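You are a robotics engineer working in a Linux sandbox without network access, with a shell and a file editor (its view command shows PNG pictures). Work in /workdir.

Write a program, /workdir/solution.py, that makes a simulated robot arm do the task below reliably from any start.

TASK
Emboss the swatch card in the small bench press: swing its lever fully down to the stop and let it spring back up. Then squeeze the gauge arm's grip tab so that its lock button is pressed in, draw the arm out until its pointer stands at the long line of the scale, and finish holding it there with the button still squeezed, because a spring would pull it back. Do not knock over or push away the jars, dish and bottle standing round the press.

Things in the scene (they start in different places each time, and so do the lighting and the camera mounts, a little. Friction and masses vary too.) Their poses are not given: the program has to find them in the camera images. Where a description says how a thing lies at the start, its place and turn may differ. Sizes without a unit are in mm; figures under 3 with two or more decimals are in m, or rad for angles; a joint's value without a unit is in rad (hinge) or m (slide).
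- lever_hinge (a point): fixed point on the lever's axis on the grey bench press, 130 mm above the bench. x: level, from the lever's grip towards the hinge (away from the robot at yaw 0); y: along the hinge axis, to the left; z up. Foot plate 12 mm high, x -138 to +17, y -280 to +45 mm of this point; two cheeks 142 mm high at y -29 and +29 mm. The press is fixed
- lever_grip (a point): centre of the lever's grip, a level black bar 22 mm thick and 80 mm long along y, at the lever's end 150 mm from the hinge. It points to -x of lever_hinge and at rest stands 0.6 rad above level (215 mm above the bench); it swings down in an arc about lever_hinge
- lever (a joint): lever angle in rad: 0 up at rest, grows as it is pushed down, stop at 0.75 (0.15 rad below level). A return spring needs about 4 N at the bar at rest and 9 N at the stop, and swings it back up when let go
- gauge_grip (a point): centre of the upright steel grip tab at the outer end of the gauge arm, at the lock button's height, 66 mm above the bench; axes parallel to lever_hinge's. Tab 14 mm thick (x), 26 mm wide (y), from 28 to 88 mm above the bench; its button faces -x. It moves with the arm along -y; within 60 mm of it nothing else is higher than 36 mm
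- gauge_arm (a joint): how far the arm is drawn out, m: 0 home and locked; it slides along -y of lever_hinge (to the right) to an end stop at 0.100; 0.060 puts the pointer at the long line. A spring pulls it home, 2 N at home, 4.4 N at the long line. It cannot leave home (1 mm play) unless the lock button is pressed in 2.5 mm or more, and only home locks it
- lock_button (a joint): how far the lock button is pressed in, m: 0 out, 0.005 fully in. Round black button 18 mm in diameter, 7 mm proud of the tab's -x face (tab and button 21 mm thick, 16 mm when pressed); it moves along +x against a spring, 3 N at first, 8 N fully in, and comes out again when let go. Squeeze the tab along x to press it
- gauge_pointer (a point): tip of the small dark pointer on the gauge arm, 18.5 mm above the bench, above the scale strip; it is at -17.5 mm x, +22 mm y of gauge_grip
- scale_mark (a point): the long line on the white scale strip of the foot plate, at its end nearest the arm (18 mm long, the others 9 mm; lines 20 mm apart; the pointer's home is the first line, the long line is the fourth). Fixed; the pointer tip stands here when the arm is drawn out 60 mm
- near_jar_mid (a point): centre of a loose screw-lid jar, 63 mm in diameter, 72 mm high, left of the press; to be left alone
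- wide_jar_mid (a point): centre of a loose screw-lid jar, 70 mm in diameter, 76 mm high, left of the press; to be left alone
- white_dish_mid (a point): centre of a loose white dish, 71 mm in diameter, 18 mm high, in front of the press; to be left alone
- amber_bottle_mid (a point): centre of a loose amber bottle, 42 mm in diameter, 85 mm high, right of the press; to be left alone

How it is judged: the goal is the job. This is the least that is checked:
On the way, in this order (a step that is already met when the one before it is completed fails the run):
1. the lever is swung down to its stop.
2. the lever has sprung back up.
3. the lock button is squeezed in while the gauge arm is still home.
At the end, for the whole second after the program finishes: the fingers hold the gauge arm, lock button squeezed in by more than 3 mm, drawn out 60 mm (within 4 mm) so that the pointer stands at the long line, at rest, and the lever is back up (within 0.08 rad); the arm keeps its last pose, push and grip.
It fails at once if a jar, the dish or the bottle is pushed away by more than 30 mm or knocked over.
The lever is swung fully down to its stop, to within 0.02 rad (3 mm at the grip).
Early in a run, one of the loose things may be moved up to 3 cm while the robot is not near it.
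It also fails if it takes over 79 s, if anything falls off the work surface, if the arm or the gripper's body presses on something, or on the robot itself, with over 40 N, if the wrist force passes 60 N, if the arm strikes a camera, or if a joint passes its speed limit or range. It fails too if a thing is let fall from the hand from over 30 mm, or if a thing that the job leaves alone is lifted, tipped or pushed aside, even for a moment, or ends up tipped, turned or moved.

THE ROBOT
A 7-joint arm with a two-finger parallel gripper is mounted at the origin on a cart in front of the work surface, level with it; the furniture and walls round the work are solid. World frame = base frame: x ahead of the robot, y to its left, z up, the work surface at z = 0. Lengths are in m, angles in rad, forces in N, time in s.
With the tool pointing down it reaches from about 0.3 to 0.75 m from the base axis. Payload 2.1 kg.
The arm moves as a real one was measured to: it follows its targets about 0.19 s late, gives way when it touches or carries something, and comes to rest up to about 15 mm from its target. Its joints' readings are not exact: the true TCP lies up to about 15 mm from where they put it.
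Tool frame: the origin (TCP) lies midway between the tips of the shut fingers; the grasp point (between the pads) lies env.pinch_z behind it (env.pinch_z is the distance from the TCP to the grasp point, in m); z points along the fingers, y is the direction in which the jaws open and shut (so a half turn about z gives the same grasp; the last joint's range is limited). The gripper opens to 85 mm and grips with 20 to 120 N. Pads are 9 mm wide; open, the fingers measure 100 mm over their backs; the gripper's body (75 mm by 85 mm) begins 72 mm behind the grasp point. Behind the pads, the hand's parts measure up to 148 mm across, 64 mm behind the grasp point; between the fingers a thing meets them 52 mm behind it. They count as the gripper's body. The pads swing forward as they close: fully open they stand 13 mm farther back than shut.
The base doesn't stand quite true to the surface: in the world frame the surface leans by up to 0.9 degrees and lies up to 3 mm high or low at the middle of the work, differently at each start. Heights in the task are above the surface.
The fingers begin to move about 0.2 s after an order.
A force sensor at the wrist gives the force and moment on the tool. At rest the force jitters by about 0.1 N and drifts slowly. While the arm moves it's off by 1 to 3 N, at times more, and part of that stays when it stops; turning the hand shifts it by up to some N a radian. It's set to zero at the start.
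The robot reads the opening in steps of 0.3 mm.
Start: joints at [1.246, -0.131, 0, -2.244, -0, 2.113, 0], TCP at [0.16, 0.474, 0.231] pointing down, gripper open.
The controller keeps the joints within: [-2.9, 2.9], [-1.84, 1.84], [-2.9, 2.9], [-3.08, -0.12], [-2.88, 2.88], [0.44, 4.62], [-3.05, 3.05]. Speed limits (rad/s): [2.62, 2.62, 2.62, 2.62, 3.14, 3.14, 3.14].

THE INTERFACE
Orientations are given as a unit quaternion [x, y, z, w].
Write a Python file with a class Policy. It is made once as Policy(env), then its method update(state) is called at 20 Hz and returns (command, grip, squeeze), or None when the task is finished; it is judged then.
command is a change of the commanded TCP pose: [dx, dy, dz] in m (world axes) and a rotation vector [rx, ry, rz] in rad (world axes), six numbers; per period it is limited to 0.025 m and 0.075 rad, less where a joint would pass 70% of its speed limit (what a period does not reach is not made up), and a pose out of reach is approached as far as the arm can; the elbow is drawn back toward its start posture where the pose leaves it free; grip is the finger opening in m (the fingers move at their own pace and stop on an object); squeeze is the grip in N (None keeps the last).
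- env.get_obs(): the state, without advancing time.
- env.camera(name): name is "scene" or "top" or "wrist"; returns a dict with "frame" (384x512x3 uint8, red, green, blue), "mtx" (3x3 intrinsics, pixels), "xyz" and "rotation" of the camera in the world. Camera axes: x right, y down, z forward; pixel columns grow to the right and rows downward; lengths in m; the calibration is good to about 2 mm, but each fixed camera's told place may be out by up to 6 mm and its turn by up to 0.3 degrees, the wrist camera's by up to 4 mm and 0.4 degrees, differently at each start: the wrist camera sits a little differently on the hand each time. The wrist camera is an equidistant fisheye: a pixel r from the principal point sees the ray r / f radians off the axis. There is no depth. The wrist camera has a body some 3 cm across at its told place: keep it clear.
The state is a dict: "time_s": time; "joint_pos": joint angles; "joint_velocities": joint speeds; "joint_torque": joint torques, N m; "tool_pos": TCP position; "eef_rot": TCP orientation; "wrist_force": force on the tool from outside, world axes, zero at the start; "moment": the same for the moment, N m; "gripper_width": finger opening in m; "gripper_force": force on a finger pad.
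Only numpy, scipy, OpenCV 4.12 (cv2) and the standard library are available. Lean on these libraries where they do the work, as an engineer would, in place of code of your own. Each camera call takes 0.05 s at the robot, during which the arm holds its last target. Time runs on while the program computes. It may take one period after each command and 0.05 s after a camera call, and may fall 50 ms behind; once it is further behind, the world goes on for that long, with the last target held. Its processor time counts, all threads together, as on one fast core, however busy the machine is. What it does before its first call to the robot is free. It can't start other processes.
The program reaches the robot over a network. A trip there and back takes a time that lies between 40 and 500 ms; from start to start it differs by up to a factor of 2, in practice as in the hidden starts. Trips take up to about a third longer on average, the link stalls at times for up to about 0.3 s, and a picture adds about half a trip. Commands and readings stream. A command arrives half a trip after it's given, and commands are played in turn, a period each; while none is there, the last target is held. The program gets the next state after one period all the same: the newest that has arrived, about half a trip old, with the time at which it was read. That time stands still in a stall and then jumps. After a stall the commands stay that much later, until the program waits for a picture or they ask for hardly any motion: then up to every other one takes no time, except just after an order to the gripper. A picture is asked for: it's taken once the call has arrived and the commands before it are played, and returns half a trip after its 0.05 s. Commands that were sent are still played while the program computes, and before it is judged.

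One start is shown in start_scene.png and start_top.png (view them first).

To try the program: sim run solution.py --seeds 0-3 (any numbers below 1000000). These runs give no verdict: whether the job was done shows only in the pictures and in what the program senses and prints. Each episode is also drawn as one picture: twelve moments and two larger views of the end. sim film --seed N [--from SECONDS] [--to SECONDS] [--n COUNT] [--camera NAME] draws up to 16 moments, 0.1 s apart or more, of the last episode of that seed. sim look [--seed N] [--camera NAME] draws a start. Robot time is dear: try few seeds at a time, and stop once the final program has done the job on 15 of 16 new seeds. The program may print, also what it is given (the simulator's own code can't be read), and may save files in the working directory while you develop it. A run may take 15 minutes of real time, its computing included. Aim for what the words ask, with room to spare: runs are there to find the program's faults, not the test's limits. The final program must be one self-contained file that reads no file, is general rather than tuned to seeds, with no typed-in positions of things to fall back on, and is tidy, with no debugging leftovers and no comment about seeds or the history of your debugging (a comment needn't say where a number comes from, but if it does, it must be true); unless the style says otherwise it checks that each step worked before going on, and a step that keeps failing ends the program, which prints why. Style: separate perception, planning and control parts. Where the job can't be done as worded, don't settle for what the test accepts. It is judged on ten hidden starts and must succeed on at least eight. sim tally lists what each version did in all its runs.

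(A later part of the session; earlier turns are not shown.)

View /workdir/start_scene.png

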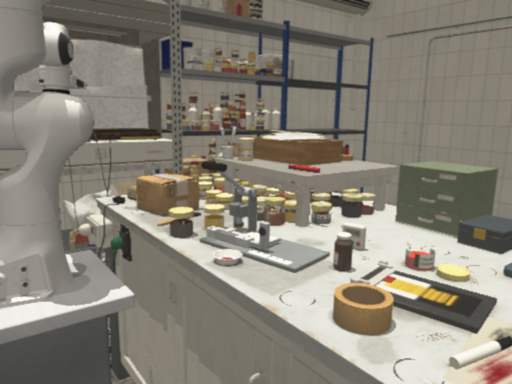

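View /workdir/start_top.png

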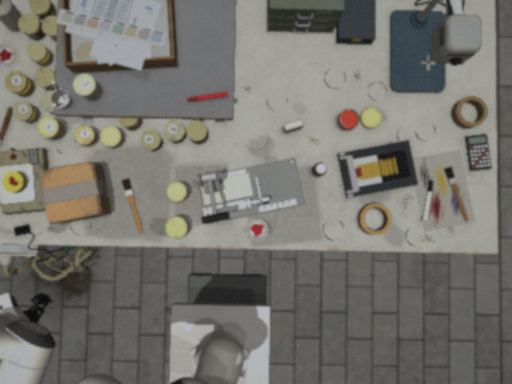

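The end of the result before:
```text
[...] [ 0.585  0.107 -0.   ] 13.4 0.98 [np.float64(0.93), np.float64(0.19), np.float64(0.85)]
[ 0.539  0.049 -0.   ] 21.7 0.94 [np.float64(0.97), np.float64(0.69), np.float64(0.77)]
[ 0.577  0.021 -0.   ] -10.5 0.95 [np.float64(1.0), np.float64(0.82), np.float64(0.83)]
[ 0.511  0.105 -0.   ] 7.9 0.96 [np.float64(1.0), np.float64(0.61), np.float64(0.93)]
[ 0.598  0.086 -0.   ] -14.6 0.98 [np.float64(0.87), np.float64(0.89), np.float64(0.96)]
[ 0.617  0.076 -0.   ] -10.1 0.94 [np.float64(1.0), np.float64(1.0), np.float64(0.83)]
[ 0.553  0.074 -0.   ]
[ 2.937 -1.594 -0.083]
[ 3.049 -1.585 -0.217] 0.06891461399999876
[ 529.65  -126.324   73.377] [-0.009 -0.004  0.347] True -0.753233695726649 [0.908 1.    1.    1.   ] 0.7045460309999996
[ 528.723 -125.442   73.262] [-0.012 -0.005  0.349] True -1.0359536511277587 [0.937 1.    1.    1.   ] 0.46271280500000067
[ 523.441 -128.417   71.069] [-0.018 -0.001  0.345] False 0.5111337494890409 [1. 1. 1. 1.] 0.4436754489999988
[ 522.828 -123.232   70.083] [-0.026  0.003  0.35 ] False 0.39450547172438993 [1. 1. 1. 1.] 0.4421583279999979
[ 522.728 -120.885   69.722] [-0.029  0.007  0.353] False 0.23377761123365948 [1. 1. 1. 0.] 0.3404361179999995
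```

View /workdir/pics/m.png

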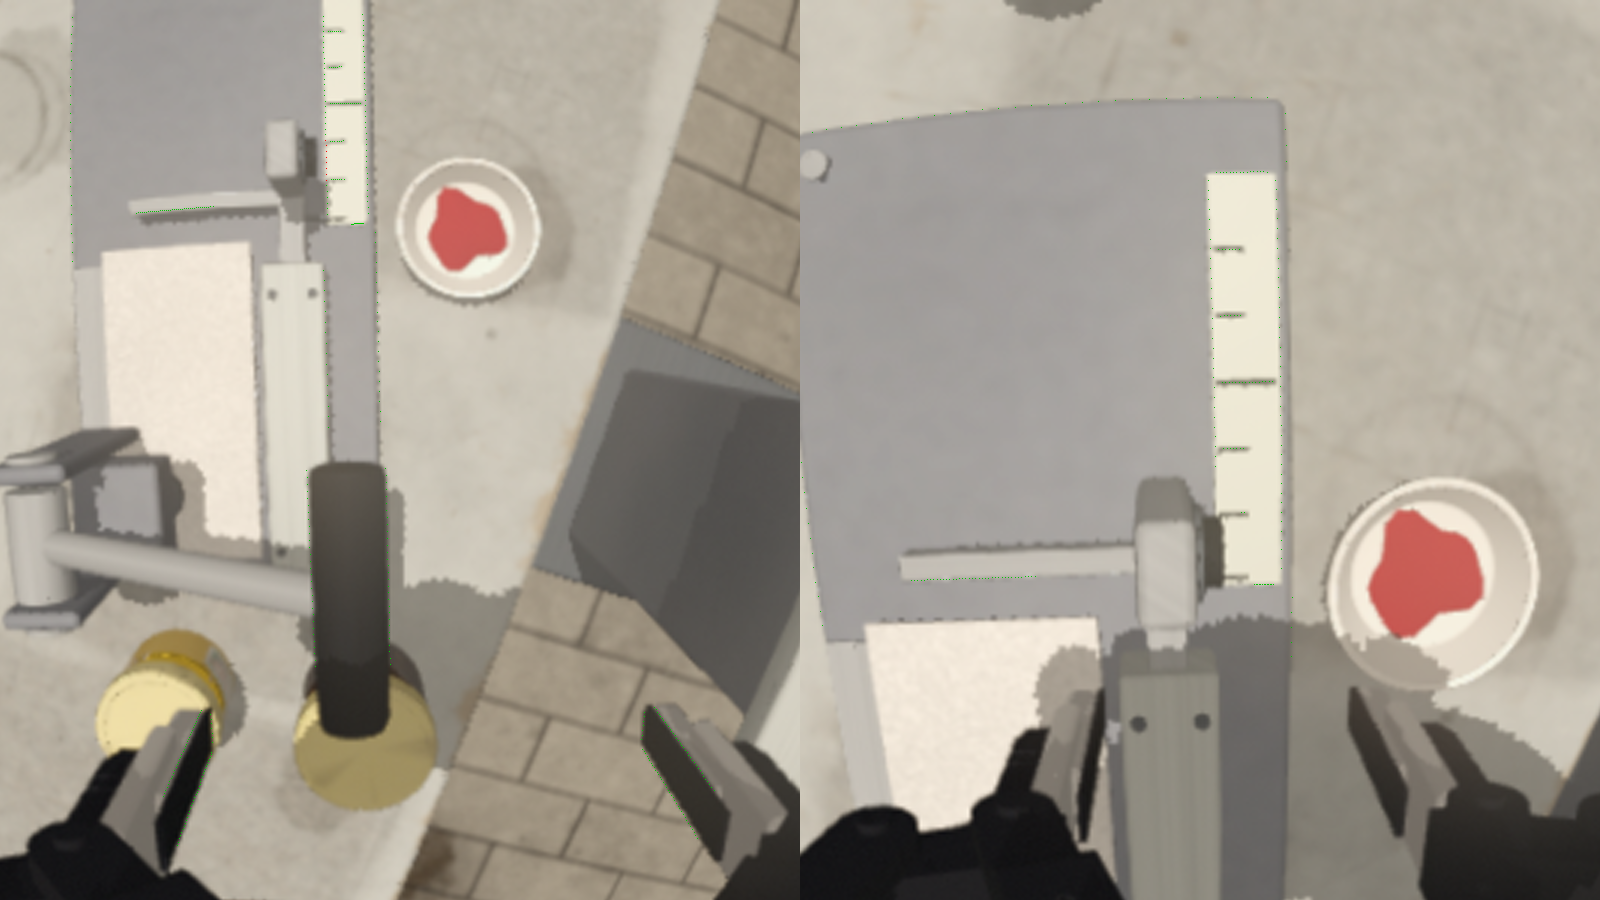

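```bash
cd /workdir; cp dev/part1.py solution.py; cat >> solution.py <<'E'

# ---------------------------------------------------------------------------------------
# Planning
# ---------------------------------------------------------------------------------------

# Tool pointing down, jaws along the press's x, wrist camera on the side away from the lever.
HAND_IN_PRESS = Rotation.from_matrix(np.column_stack([Y, X, -Z]))
FULLY_OPEN = 85 * MM
FORK_OPENING = 14 * MM  # the round grip seats itself between the parted fingertips
TAB_OPENING = 45 * MM


def hand_pose(press, point):
    return Pose(press.to_world(point), press.rot * HAND_IN_PRESS)


def survey_pose(press):
    """High above the press, with the whole of it in the wrist camera's view."""
    return hand_pose(press, mm(-130, -65, 300))


def transit_poses(start, goal):
    """Rise to the goal's height, then swing round the robot's base to it."""
    raised = Pose(np.r_[start.pos[:2], max(start.pos[2], goal.pos[2])], start.rot)
    return raised, goal


def lever_pose(press, angle, lift=0.0):
    """Fingertips astride the top of the lever's grip, beside its stem."""
    seat = np.sqrt(BAR_RADIUS ** 2 - (FORK_OPENING / 2) ** 2)
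    return hand_pose(press, bar_centre(angle) - 22 * MM * Y + (seat + lift) * Z)


def tab_pose(press, pinch_z, lift=0.0):
    """Pads level with the lock button and centred on the tab with the button pressed."""
    return hand_pose(press, TAB_HOME + mm(-1, 0, 3) + (lift - pinch_z) * Z)


# ---------------------------------------------------------------------------------------
# Control. Methods that take time are generators, which yield one command per period.
# ---------------------------------------------------------------------------------------

PERIOD = 0.05


class Arm:
    """Moves the tool smoothly, and learns the offset at which it comes to rest."""

    def __init__(self, state):
        self.history = deque([state], maxlen=6)
        self.commanded = self.goal = self.pose
        self.trim = np.zeros(6)
        self.opening, self.squeeze = FULLY_OPEN, 50.0

    def read(self, state):
        if state["time_s"] > self.time:
            self.history.append(state)

    @property
    def time(self):
        return self.history[-1]["time_s"]

    @property
    def pose(self):
        state = self.history[-1]
        return Pose(np.array(state["tool_pos"]), Rotation.from_quat(state["eef_rot"]))

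    @property
    def force(self):
        return self._recent("wrist_force")[-3:].mean(axis=0)

    @property
    def width(self):
        return self.history[-1]["gripper_width"]

    def step(self, goal):
        """The command that sets this goal."""
        target = goal.moved(self.trim)
        command = self.commanded.twist_to(target)
        self.goal, self.commanded = goal, target
        return command

    def follow(self, path, duration, force_limit=15.0):
        """Run along path(0..1), easing in and out."""
        count = int(np.ceil(duration / PERIOD))
        for share in (1 - np.cos(np.pi * np.arange(1, count + 1) / count)) / 2:
            if np.linalg.norm(self.force) > force_limit:
                raise StepFailed(f"the hand met a force of over {force_limit:.0f} N")
            yield self.step(path(share))

    def move(self, goal, speed=0.12, force_limit=15.0):
        start, twist = self.goal, self.goal.twist_to(goal)
        duration = 0.2 + max(np.linalg.norm(twist[:3]) / speed, np.linalg.norm(twist[3:]) / 0.5)
        yield from self.follow(lambda share: start.moved(share * twist), duration, force_limit)

    def wait_still(self, least=0.6, most=2.5):
        """Hold until the commands under way are played and arm and fingers are at rest."""
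        start = self.time
        while self.time < start + most:
            yield self.step(self.goal)
            if (self.time > start + least
                    and np.linalg.norm(np.ptp(self._recent("tool_pos"), axis=0)) < 0.4 * MM
                    and np.ptp(self._recent("gripper_width")) < 0.5 * MM):
                return

    def settle(self, tolerance=1.0 * MM, axes=(1, 1, 1), tries=3):
        """Trim the commands until the tool rests at its goal along the given world axes."""
        yield from self.wait_still()
        for _ in range(tries):
            error = self.pose.twist_to(self.goal) * np.r_[axes, 1, 1, 1]
            if np.linalg.norm(error[:3]) < tolerance:
                return
            for _ in range(4):
                self.trim = self.trim + error / 4
                yield self.step(self.goal)
            yield from self.wait_still()

    def set_fingers(self, opening):
        self.opening = opening
        yield from self.wait_still(least=1.0)

    def _recent(self, key):
        return np.array([state[key] for state in self.history])


# ---------------------------------------------------------------------------------------
# The job
# ---------------------------------------------------------------------------------------

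STOP_FORCE = 20.0


class Job:
    def __init__(self, env, state):
        self.pinch_z = env.pinch_z
        self.eyes = Perception(env)
        self.arm = Arm(state)

    def run(self):
        yield from self.survey()
        yield from self.emboss()
        yield from self.grip_tab()
        yield from self.draw_gauge()

    def survey(self):
        arm, eyes = self.arm, self.eyes
        eyes.find_press()
        for pose in transit_poses(arm.goal, survey_pose(eyes.press)):
            yield from arm.move(pose, speed=0.2)
        yield from arm.settle(tries=1)
        eyes.look()
        eyes.calibrate_mount()
        eyes.locate_press(reach=40 * MM)

    def emboss(self):
        arm, eyes = self.arm, self.eyes
        yield from arm.move(lever_pose(eyes.press, 0, lift=25 * MM))
        yield from arm.wait_still()
        eyes.look()
        eyes.locate_press(reach=10 * MM)
        press = eyes.press
        arm.opening = FORK_OPENING
        yield from arm.move(lever_pose(press, 0, lift=15 * MM))
        yield from arm.settle()
        unloaded = arm.force
        yield from arm.move(lever_pose(press, 0), speed=0.03)
        for a, b in ((0, 0.35), (0.35, 0.7)):
            yield from arm.follow(lambda s: lever_pose(press, a + (b - a) * s), 1.5, 30)
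            yield from arm.settle(tolerance=2 * MM, axes=(1, 1, 0), tries=1)
        for depth in np.arange(0, 50 * MM, 0.4 * MM):
            yield arm.step(lever_pose(press, 0.7, lift=-depth))
            if (arm.force - unloaded)[2] > STOP_FORCE:
                break
        yield from arm.wait_still()
        eyes.look()
        yield from arm.move(lever_pose(press, 0.7), speed=0.05, force_limit=45)
        yield from arm.follow(lambda s: lever_pose(press, 0.7 * (1 - s)), 2.0, 45)
        yield from arm.move(lever_pose(press, 0, lift=40 * MM))
        yield from arm.set_fingers(FULLY_OPEN)
        eyes.look()
        eyes.locate_press(reach=10 * MM)
        print(eyes.lever_is_up())

    def grip_tab(self):
        arm, eyes = self.arm, self.eyes
        arm.opening = TAB_OPENING
        yield from arm.move(tab_pose(eyes.press, self.pinch_z, lift=210 * MM))
        yield from arm.move(tab_pose(eyes.press, self.pinch_z, lift=65 * MM))
        yield from arm.settle(tries=1)
        eyes.look()
        eyes.locate_press(reach=20 * MM)
        yield from arm.move(tab_pose(eyes.press, self.pinch_z, lift=55 * MM))
        yield from arm.move(tab_pose(eyes.press, self.pinch_z), speed=0.06)
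        yield from arm.wait_still()
        eyes.look()
        eyes.locate_press(reach=8 * MM)
        print("home", eyes.gauge_draw(0))
        yield from arm.move(tab_pose(eyes.press, self.pinch_z))
        yield from arm.settle()
        yield from arm.set_fingers(0.0)
        eyes.look()
        eyes.locate_press(reach=8 * MM)
        print("grip", arm.width, eyes.gauge_draw(0), eyes.press.to_local(eyes.tool.pos))

    def draw_gauge(self):
        arm, eyes = self.arm, self.eyes
        y0 = eyes.press.to_local(eyes.tool.pos)[1]
        draw = 0
        for _ in range(4):
            out = -eyes.press.rot.apply(Y)
            yield from arm.move(arm.goal.moved(np.r_[(LONG_LINE_DRAW - draw) * out, 0, 0, 0]), 0.03, 30)
            yield from arm.wait_still()
            eyes.look()
            eyes.locate_press(reach=8 * MM, draw=LONG_LINE_DRAW)
            moved = y0 - eyes.press.to_local(eyes.tool.pos)[1]
            draw = eyes.gauge_draw(moved)
            print(moved, draw, arm.width, arm.force)


class Policy:
    def __init__(self, env):
        self.env = env
        self.job = self.commands = None

    def update(self, state):
        if self.job is None:
            self.job = Job(self.env, state)
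            self.commands = self.job.run()
        arm = self.job.arm
        arm.read(state)
        try:
            command = next(self.commands, None)
        except StepFailed as failure:
            print(f"Giving up: {failure}.")
            return None
        return None if command is None else (command, arm.opening, arm.squeeze)
E
cat > dev/wrap.txt <<'E'

import pickle as _pk, os as _os
class _Env:
    def __init__(s,e): s.e=e; s.pinch_z=e.pinch_z; s.pics=[]
    def camera(s,n):
        c=s.e.camera(n); s.pics.append((n,c,s.e.get_obs())); return c
    def get_obs(s): return s.e.get_obs()
_P=Policy
class Policy(_P):
    def __init__(s,env): super().__init__(_Env(env)); s.log=[]; s.tail=None
    def save(s):
        n='data/r_%08x.pkl'%(int(abs(s.env.pics[0][1]['xyz'].sum())*1e9)%2**32)
        _pk.dump((s.log,s.env.pics),open(n,'wb')); print('LOG',n)
    def update(s,st):
        if s.tail is None:
            try: r=super().update(st)
            except Exception: s.save(); raise
            if r is None: s.tail=26; print('finished at',round(st['time_s'],1))
        a=s.job.arm
        if s.tail is not None:
            s.tail-=1; r=(np.zeros(6),a.opening,a.squeeze)
            if s.tail<0: s.env.camera('wrist'); s.env.camera('scene'); s.save(); return None
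        s.log.append((st,a.commanded.pos,a.goal.pos,a.opening))
        return r
E
cat > dev/run.sh <<'E'
cd /workdir; cat solution.py dev/wrap.txt > dev/logged.py; sim run dev/logged.py --seeds $1 | tee dev/out.txt
awk '/^seed [0-9]+:/{s=$2;sub(":","",s)} /LOG/{system("mv "$2" data/s"s".pkl")}' dev/out.txt
E
cat > dev/tr.py <<'E'
import sys,pickle,numpy as np
from scipy.spatial.transform import Rotation as R
np.set_printoptions(suppress=True,precision=1,linewidth=150,floatmode='fixed')
log,pics=pickle.load(open(f'data/s{sys.argv[1]}.pkl','rb'))
a,b,k=map(float,sys.argv[2:5])
y=R.from_quat(log[-1][0]['eef_rot']).apply([0,1,0]);Q=R.from_euler('z',-np.arctan2(y[1],y[0]))
for st,c,g,o in log[::int(k)]:
    if a<=st['time_s']<=b: print('%.2f'%st['time_s'],Q.apply(st['tool_pos'])*1e3,Q.apply(st['tool_pos']-g)*1e3,Q.apply(c-g)*1e3,Q.apply(st['wrist_force']),'%.1f %.0f'%(st['gripper_width']*1e3,st['gripper_force']))
E
bash dev/run.sh 1; python3 dev/tr.py 1 7 80 5
```

```text
seed 1: ran (41.13 s, 1.03 s of it while the program computed)
  peaks (forces smoothed over 0.04 s; joint_speed as a share of its limit): {'wrist_N': 26.05, 'joint_speed': 0.28}
  printed:
    True
    Giving up: the gauge arm's fence is hidden.
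    finished at 37.4
    LOG data/r_7b3672e4.pkl
seed 1 drawn, picture: /workdir/pics/film_3_1.png
1 run
7.22 [ 414.2 -183.3  298.7] [-10.4 -14.6  38.3] [ 7.3 -1.9  3.0] [0.2 0.6 0.4] 85.0 0
7.45 [ 422.9 -177.5  284.0] [ -3.4 -10.9  29.3] [ 7.3 -1.9  3.0] [0.7 0.5 0.8] 85.0 0
7.72 [ 429.3 -169.2  258.7] [ 3.0 -2.5  4.1] [ 7.3 -1.9  3.0] [ 0.9  0.7 -0.1] 85.0 0
7.96 [ 430.0 -169.5  255.9] [ 3.7 -2.8  1.3] [ 7.3 -1.9  3.0] [0.6 0.0 0.1] 85.0 0
8.18 [ 430.0 -170.0  256.3] [ 3.6 -3.4  1.6] [ 7.3 -1.9  3.0] [1.0 0.1 0.3] 85.0 0
8.88 [ 430.0 -169.8  256.9] [ 3.6 -4.4  7.5] [ 7.3 -1.9  3.0] [0.4 0.4 0.4] 85.0 0
9.16 [ 430.1 -169.8  256.9] [ 3.6 -5.6 12.7] [ 7.3 -1.9  3.0] [0.4 0.3 0.7] 85.0 0
9.42 [ 430.3 -167.8  251.1] [ 3.8 -3.6  6.8] [ 7.3 -1.9  3.0] [ 0.5  0.7 -0.4] 52.8 0
9.67 [ 429.9 -166.8  247.4] [ 3.4 -2.6  3.1] [ 7.3 -1.9  3.0] [0.8 0.6 0.0] 15.6 0
9.93 [ 429.9 -167.1  247.5] [ 3.4 -2.9  3.3] [ 7.3 -1.9  3.0] [0.4 0.6 0.4] 13.9 0
10.17 [ 429.9 -167.1  247.6] [ 3.4 -2.9  3.4] [ 3.9  1.1 -0.3] [0.4 0.6 0.6] 13.9 0
10.42 [ 430.1 -166.7  247.1] [ 3.5 -2.5  2.9] [ 3.9  1.1 -0.3] [0.8 0.6 0.3] 13.9 0
10.68 [ 428.8 -165.1  242.5] [ 2.3 -0.9 -1.7] [ 3.9  1.1 -0.3] [ 0.5  0.4 -0.2] 13.9 0
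10.92 [ 428.7 -165.0  242.1] [ 2.2 -0.9 -2.2] [ 3.9  1.1 -0.3] [ 0.8  0.3 -0.1] 13.9 0
11.16 [ 428.8 -165.0  242.1] [ 2.2 -0.8 -2.1] [1.7 1.9 1.9] [ 1.0  0.3 -0.3] 13.9 0
11.41 [ 428.8 -165.0  242.2] [ 2.2 -0.9 -2.0] [1.7 1.9 1.9] [ 1.0  0.1 -0.4] 13.9 0
11.67 [ 428.2 -164.8  243.1] [ 1.7 -0.6 -1.2] [1.7 1.9 1.9] [ 0.6 -0.1 -0.4] 13.9 0
11.92 [ 427.9 -164.7  243.3] [ 1.4 -0.5 -0.9] [1.4 2.0 2.1] [ 0.4  0.3 -0.2] 13.9 0
12.17 [ 427.8 -164.6  243.2] [ 1.3 -0.5 -1.0] [0.3 2.4 2.8] [ 0.5 -0.0 -0.2] 13.9 0
12.42 [ 427.4 -164.5  243.5] [ 0.8 -0.3 -0.8] [0.3 2.4 2.8] [ 0.5 -0.2  0.2] 13.9 0
12.68 [ 426.6 -164.2  244.2] [ 0.1  0.0 -0.0] [0.3 2.4 2.8] [0.8 0.5 0.6] 13.9 0
12.91 [ 426.5 -164.1  244.2] [-0.1  0.1  0.6] [0.3 2.4 2.8] [0.5 0.5 0.2] 13.9 0
13.16 [ 426.4 -164.1  244.2] [-0.1  0.2  6.6] [0.3 2.4 2.8] [0.3 0.4 0.3] 13.9 0
13.43 [ 426.4 -164.0  242.7] [-0.2  0.4 12.1] [0.3 2.4 2.8] [0.8 0.2 0.2] 13.9 0
13.65 [ 425.3 -163.7  237.8] [-0.9  0.7  9.0] [0.3 2.4 2.8] [ 1.0  0.3 -0.1] 13.9 0
13.89 [ 424.0 -163.2  232.6] [1.1 1.2 9.0] [0.3 2.4 2.8] [ 0.6  0.4 -0.7] 13.9 0
14.17 [ 423.7 -163.2  231.2] [ 6.4  1.4 17.5] [0.3 2.4 2.8] [0.1 1.0 2.8] 13.9 1
14.42 [ 422.7 -163.2  229.6] [11.1  1.6 28.3] [0.3 2.4 2.8] [-1.1  1.8  5.5] 13.9 2
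14.67 [ 416.1 -162.9  220.3] [ 8.7  2.0 30.4] [0.3 2.4 2.8] [-1.8  1.7  6.8] 13.9 3
14.91 [ 409.0 -162.6  208.3] [ 3.6  2.4 25.5] [0.3 2.4 2.8] [-3.1  2.0  7.5] 13.9 3
15.15 [ 404.0 -162.3  198.1] [-1.1  2.7 16.4] [0.3 2.4 2.8] [-3.4  1.3  6.9] 13.9 3
15.41 [ 401.6 -162.1  192.3] [-3.5  2.9 10.7] [0.3 2.4 2.8] [-2.6  1.7  6.9] 13.9 3
15.66 [ 401.3 -162.0  191.6] [-3.8  3.0  9.9] [0.3 2.4 2.8] [-2.6  1.8  7.0] 13.9 3
15.91 [ 401.3 -162.1  191.6] [-3.8  2.9 10.0] [ 4.1 -0.5  2.8] [-2.7  2.3  6.8] 13.9 3
16.17 [ 401.3 -162.1  191.6] [-3.8  2.9 10.0] [ 4.1 -0.5  2.8] [-2.8  2.1  7.0] 13.9 3
16.42 [ 401.3 -162.1  191.6] [-3.7  2.9 10.0] [ 4.1 -0.5  2.8] [-2.9  2.5  6.7] 13.9 3
16.67 [ 401.3 -162.1  191.6] [-3.4  2.9 11.2] [ 4.1 -0.5  2.8] [-3.2  2.5  6.7] 13.9 3
16.92 [ 401.3 -162.1  191.6] [-1.9  3.0 18.5] [ 4.1 -0.5  2.8] [-3.2  2.5  7.1] 13.9 3
17.17 [ 401.2 -162.1  191.2] [-0.2  3.2 30.0] [ 4.1 -0.5  2.8] [-3.7  2.9  7.6] 13.9 3
17.41 [ 398.8 -161.9  184.3] [-1.7  3.6 36.7] [ 4.1 -0.5  2.8] [-4.5  2.9  7.5] 13.9 4
17.67 [ 395.2 -161.6  170.8] [-5.5  4.0 34.5] [ 4.1 -0.5  2.8] [-5.2  3.3  7.9] 13.9 4
17.90 [ 392.8 -161.3  157.5] [-8.3  4.4 27.4] [ 4.1 -0.5  2.8] [-5.2  3.5  7.9] 13.9 4
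18.17 [ 391.7 -161.1  145.5] [-9.5  4.6 15.9] [ 4.1 -0.5  2.8] [-6.0  3.2  8.2] 13.9 4
18.43 [ 391.6 -161.0  140.1] [-9.7  4.7 10.5] [ 4.1 -0.5  2.8] [-6.3  3.5  8.1] 13.9 4
18.67 [ 391.6 -161.0  139.7] [-9.7  4.7 10.2] [ 6.5 -1.7  2.8] [-6.4  3.3  7.8] 13.9 4
18.92 [ 391.5 -161.0  139.7] [-9.7  4.7 10.2] [13.8 -5.3  2.8] [-6.4  3.3  7.9] 13.9 4
19.17 [ 396.4 -163.1  140.0] [-4.8  2.6 10.4] [13.8 -5.3  2.8] [-4.3  2.3  7.8] 13.9 3
19.41 [ 400.6 -164.7  138.7] [-0.6  1.0  9.2] [13.8 -5.3  2.8] [-3.8  3.0  7.3] 13.9 6
19.66 [ 400.6 -164.7  138.5] [-0.6  1.0  9.0] [13.8 -5.3  2.8] [-4.4  2.8  7.6] 13.9 6
19.92 [ 400.6 -164.7  138.5] [-0.6  1.1 11.0] [13.8 -5.3  2.8] [-4.2  2.9  7.6] 13.9 6
20.17 [ 400.6 -164.7  138.4] [-0.6  1.1 12.9] [13.8 -5.3  2.8] [-4.4  3.1  7.3] 13.9 6
20.42 [ 400.7 -164.7  137.2] [-0.6  1.1 13.6] [13.8 -5.3  2.8] [-4.2  3.5  7.4] 13.9 6
20.67 [ 400.7 -164.7  135.3] [-0.5  1.1 13.8] [13.8 -5.3  2.8] [-4.9  3.1  7.9] 13.9 6
20.92 [ 400.9 -164.7  133.6] [-0.4  1.2 14.1] [13.8 -5.3  2.8] [-5.6  3.5  8.0] 13.9 5
21.16 [ 401.0 -164.8  131.9] [-0.3  1.2 14.4] [13.8 -5.3  2.8] [-5.2  3.3  8.1] 13.9 5
21.42 [ 401.2 -164.8  129.9] [-0.0  1.1 14.4] [13.8 -5.3  2.8] [-5.3  3.9  8.5] 13.9 5
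21.64 [ 401.4 -164.9  128.2] [ 0.1  1.1 14.6] [13.8 -5.3  2.8] [-5.2  3.9  8.6] 13.9 5
21.92 [ 401.7 -164.9  126.1] [ 0.4  1.1 14.6] [13.8 -5.3  2.8] [-5.7  4.1  8.5] 13.9 5
22.16 [ 401.9 -165.0  124.3] [ 0.7  1.1 14.7] [13.8 -5.3  2.8] [-5.4  4.2  8.2] 13.9 5
22.43 [ 402.2 -165.0  122.3] [ 1.0  1.1 14.7] [13.8 -5.3  2.8] [-5.5  4.2  7.9] 13.9 5
22.67 [ 402.3 -165.0  121.8] [ 1.0  1.1 16.3] [13.8 -5.3  2.8] [-6.5  4.6 11.2] 13.9 6
22.93 [ 402.3 -165.0  121.7] [ 1.1  1.1 18.2] [13.8 -5.3  2.8] [-6.8  4.6 12.4] 13.9 7
23.17 [ 402.4 -165.0  121.6] [ 1.1  1.1 20.1] [13.8 -5.3  2.8] [-7.4  5.0 14.2] 13.9 7
23.41 [ 402.4 -165.0  121.5] [ 1.1  1.2 21.9] [13.8 -5.3  2.8] [-8.0  5.3 15.5] 13.9 8
23.66 [ 402.4 -165.0  121.4] [ 1.1  1.2 23.8] [13.8 -5.3  2.8] [-8.6  5.2 17.1] 13.9 9
23.92 [ 402.5 -165.0  121.2] [ 1.2  1.2 25.7] [13.8 -5.3  2.8] [-9.2  5.8 18.8] 13.9 10
24.17 [ 402.5 -165.0  121.1] [ 1.2  1.3 27.6] [13.8 -5.3  2.8] [-9.6  6.4 20.2] 13.9 10
24.43 [ 402.5 -165.0  121.0] [ 1.2  1.3 27.9] [13.8 -5.3  2.8] [-10.2   6.3  21.9] 13.9 11
24.67 [ 402.5 -165.0  120.9] [ 1.3  1.3 27.7] [13.8 -5.3  2.8] [-10.5   6.5  23.1] 13.9 12
24.92 [ 402.6 -165.0  120.9] [ 1.3  1.3 27.5] [13.8 -5.3  2.8] [-10.5   6.8  23.0] 13.9 12
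25.49 [ 402.6 -165.0  120.9] [ 1.3  1.1 19.5] [13.8 -5.3  2.8] [-10.5   6.6  22.8] 13.9 12
25.73 [ 402.6 -165.0  120.9] [1.3 0.9 5.1] [13.8 -5.3  2.8] [-10.4   6.6  22.3] 13.9 12
26.00 [ 402.7 -165.1  121.5] [ 1.4  0.7 -5.8] [13.8 -5.3  2.8] [-9.6  6.0 14.4] 13.9 9
26.24 [ 402.5 -165.1  122.4] [ 1.3  0.7 -7.8] [13.8 -5.3  2.8] [-6.3  4.4  7.2] 13.9 6
26.49 [ 402.0 -165.1  127.4] [ 1.3  0.5 -9.9] [13.8 -5.3  2.8] [-6.7  4.2  6.9] 13.9 5
26.74 [ 401.7 -165.2  131.4] [  1.1   0.2 -19.7] [13.8 -5.3  2.8] [-6.5  3.6  7.1] 13.9 5
27.00 [ 401.7 -165.4  139.9] [ -0.9  -0.2 -29.8] [13.8 -5.3  2.8] [-6.2  4.0  7.1] 13.9 5
27.23 [ 402.1 -165.6  150.2] [ -5.2  -0.7 -39.3] [13.8 -5.3  2.8] [-6.0  3.9  7.1] 13.9 5
27.50 [ 404.5 -166.0  167.8] [ -9.7  -1.3 -39.6] [13.8 -5.3  2.8] [-6.3  4.0  7.3] 13.9 5
27.73 [ 409.7 -166.4  187.8] [-11.5  -1.9 -33.0] [13.8 -5.3  2.8] [-5.0  4.2  7.2] 13.9 4
27.99 [ 418.8 -166.9  209.6] [ -6.9  -2.5 -18.4] [13.8 -5.3  2.8] [-3.7  4.0  7.2] 13.9 4
28.25 [ 427.9 -167.2  225.5] [ 1.4 -2.9 -6.9] [13.8 -5.3  2.8] [-2.2  3.3  6.2] 13.9 3
28.48 [ 434.0 -167.8  233.5] [  7.5  -3.8 -24.0] [13.8 -5.3  2.8] [ 0.5 -0.1  1.0] 13.9 0
28.74 [ 436.1 -168.7  233.6] [  9.6  -4.9 -35.6] [13.8 -5.3  2.8] [ 0.4  0.5 -0.5] 13.9 0
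28.99 [ 439.5 -170.0  248.5] [ 13.0  -6.2 -20.7] [13.8 -5.3  2.8] [0.9 0.5 0.4] 13.9 0
29.25 [ 442.1 -171.1  265.5] [15.6 -7.3 -3.7] [13.8 -5.3  2.8] [0.3 0.5 0.5] 15.3 0
29.50 [ 441.6 -170.9  266.1] [15.1 -7.1 -3.2] [13.8 -5.3  2.8] [0.4 0.5 0.2] 52.5 0
29.73 [ 441.5 -170.9  266.0] [15.0 -7.1 -3.2] [13.8 -5.3  2.8] [0.5 0.4 0.3] 84.7 0
29.99 [ 441.5 -170.9  266.0] [14.9 -6.6 -3.2] [13.8 -5.3  2.8] [0.4 0.5 0.1] 85.0 0
30.67 [ 441.5 -170.9  266.0] [12.2  8.6 -3.1] [13.8 -5.3  2.8] [0.5 0.4 0.1] 85.0 0
30.92 [ 441.2 -172.1  266.2] [ 6.2 39.2 -2.8] [13.8 -5.3  2.8] [ 0.9  0.3 -0.4] 66.7 0
31.17 [ 441.6 -188.6  269.0] [-0.1 61.0  0.2] [13.8 -5.3  2.8] [0.3 0.9 0.3] 45.2 0
31.41 [ 445.4 -222.1  269.9] [-2.0 59.5  1.2] [13.8 -5.3  2.8] [0.3 0.3 1.0] 45.2 0
31.67 [ 452.1 -261.8  268.9] [ 2.0 35.0  0.2] [13.8 -5.3  2.8] [ 0.7 -0.1 -0.7] 45.2 0
31.92 [ 458.0 -290.6  267.5] [7.8 6.7 5.6] [13.8 -5.3  2.8] [ 1.1  0.0 -0.3] 45.2 0
32.17 [ 461.3 -300.9  266.0] [11.1 -3.2 29.2] [13.8 -5.3  2.8] [0.4 0.1 0.1] 45.2 0
32.42 [ 460.4 -300.7  257.9] [10.1 -2.4 57.8] [13.8 -5.3  2.8] [0.4 1.1 0.8] 45.2 0
32.67 [ 460.6 -302.5  231.2] [10.2 -3.6 69.1] [13.8 -5.3  2.8] [0.7 0.3 0.4] 45.2 0
32.92 [ 460.4 -303.5  193.4] [10.0 -4.2 59.4] [13.8 -5.3  2.8] [1.1 0.3 0.7] 45.2 0
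33.16 [ 459.8 -303.8  157.5] [ 9.4 -4.3 33.8] [13.8 -5.3  2.8] [0.4 0.9 0.6] 45.2 0
33.40 [ 459.6 -304.1  132.8] [ 9.2 -4.6  9.1] [13.8 -5.3  2.8] [ 0.2  0.2 -0.9] 45.2 0
33.67 [ 460.1 -304.6  125.2] [ 9.6 -5.0  1.5] [13.8 -5.3  2.8] [ 0.3  0.5 -0.1] 45.2 0
33.92 [ 460.5 -304.6  125.3] [10.0 -5.1  1.6] [11.3 -4.0  2.4] [0.3 0.5 0.2] 45.2 0
34.17 [ 460.5 -304.6  125.2] [10.1 -5.0  1.6] [ 3.8 -0.1  1.1] [ 0.6  0.2 -0.0] 45.2 0
34.42 [ 458.2 -303.5  123.1] [ 7.7 -4.0 -0.5] [ 3.8 -0.1  1.1] [ 0.2  0.7 -0.2] 45.2 0
34.67 [ 454.8 -302.0  120.1] [ 4.4 -2.5 -3.5] [ 3.8 -0.1  1.1] [0.2 0.5 0.2] 45.2 0
35.31 [ 455.0 -301.7  120.1] [ 5.1 -3.3 -0.9] [ 3.8 -0.1  1.1] [0.5 0.4 0.4] 45.2 0
35.55 [ 455.0 -301.7  120.1] [ 7.6 -8.1 10.5] [ 3.8 -0.1  1.1] [0.3 0.3 0.5] 45.2 0
35.82 [ 452.4 -297.1  115.5] [ 5.1 -3.4 12.1] [ 3.8 -0.1  1.1] [0.6 0.1 0.3] 45.2 0
36.07 [ 449.6 -291.9  109.2] [ 2.4  2.2 21.5] [ 3.8 -0.1  1.1] [0.5 0.6 0.2] 45.2 0
36.33 [ 448.9 -291.5  102.0] [ 2.0  2.9 32.6] [ 3.8 -0.1  1.1] [ 0.3 -0.1  0.4] 45.2 0
36.58 [ 448.1 -291.6   85.1] [ 1.3  3.1 28.2] [ 3.8 -0.1  1.1] [0.4 0.2 0.4] 45.2 0
36.83 [ 447.6 -292.0   66.9] [ 0.8  2.8 12.3] [ 3.8 -0.1  1.1] [-0.0  0.3 -0.5] 45.2 0
37.06 [ 447.7 -292.3   56.8] [0.8 2.5 2.3] [ 3.8 -0.1  1.1] [0.2 0.2 0.1] 45.2 0
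37.32 [ 447.9 -292.4   55.5] [1.1 2.4 0.9] [ 3.8 -0.1  1.1] [0.5 0.6 0.2] 45.2 0
37.97 [ 448.0 -292.3   55.5] [1.2 2.4 0.9] [ 3.8 -0.1  1.1] [ 0.5  0.4 -0.2] 45.2 0
38.22 [ 448.0 -292.3   55.5] [1.2 2.5 0.9] [ 3.8 -0.1  1.1] [ 0.4  0.4 -0.0] 45.2 0
38.48 [ 448.0 -292.3   55.5] [1.2 2.5 0.9] [ 3.8 -0.1  1.1] [ 0.9 -0.0  0.0] 45.2 0
38.71 [ 448.1 -292.3   55.5] [1.3 2.5 0.9] [ 3.8 -0.1  1.1] [ 0.7  0.3 -0.3] 45.2 0
38.97 [ 448.1 -292.2   55.5] [1.3 2.5 0.9] [ 3.8 -0.1  1.1] [0.6 0.0 0.1] 45.2 0
```

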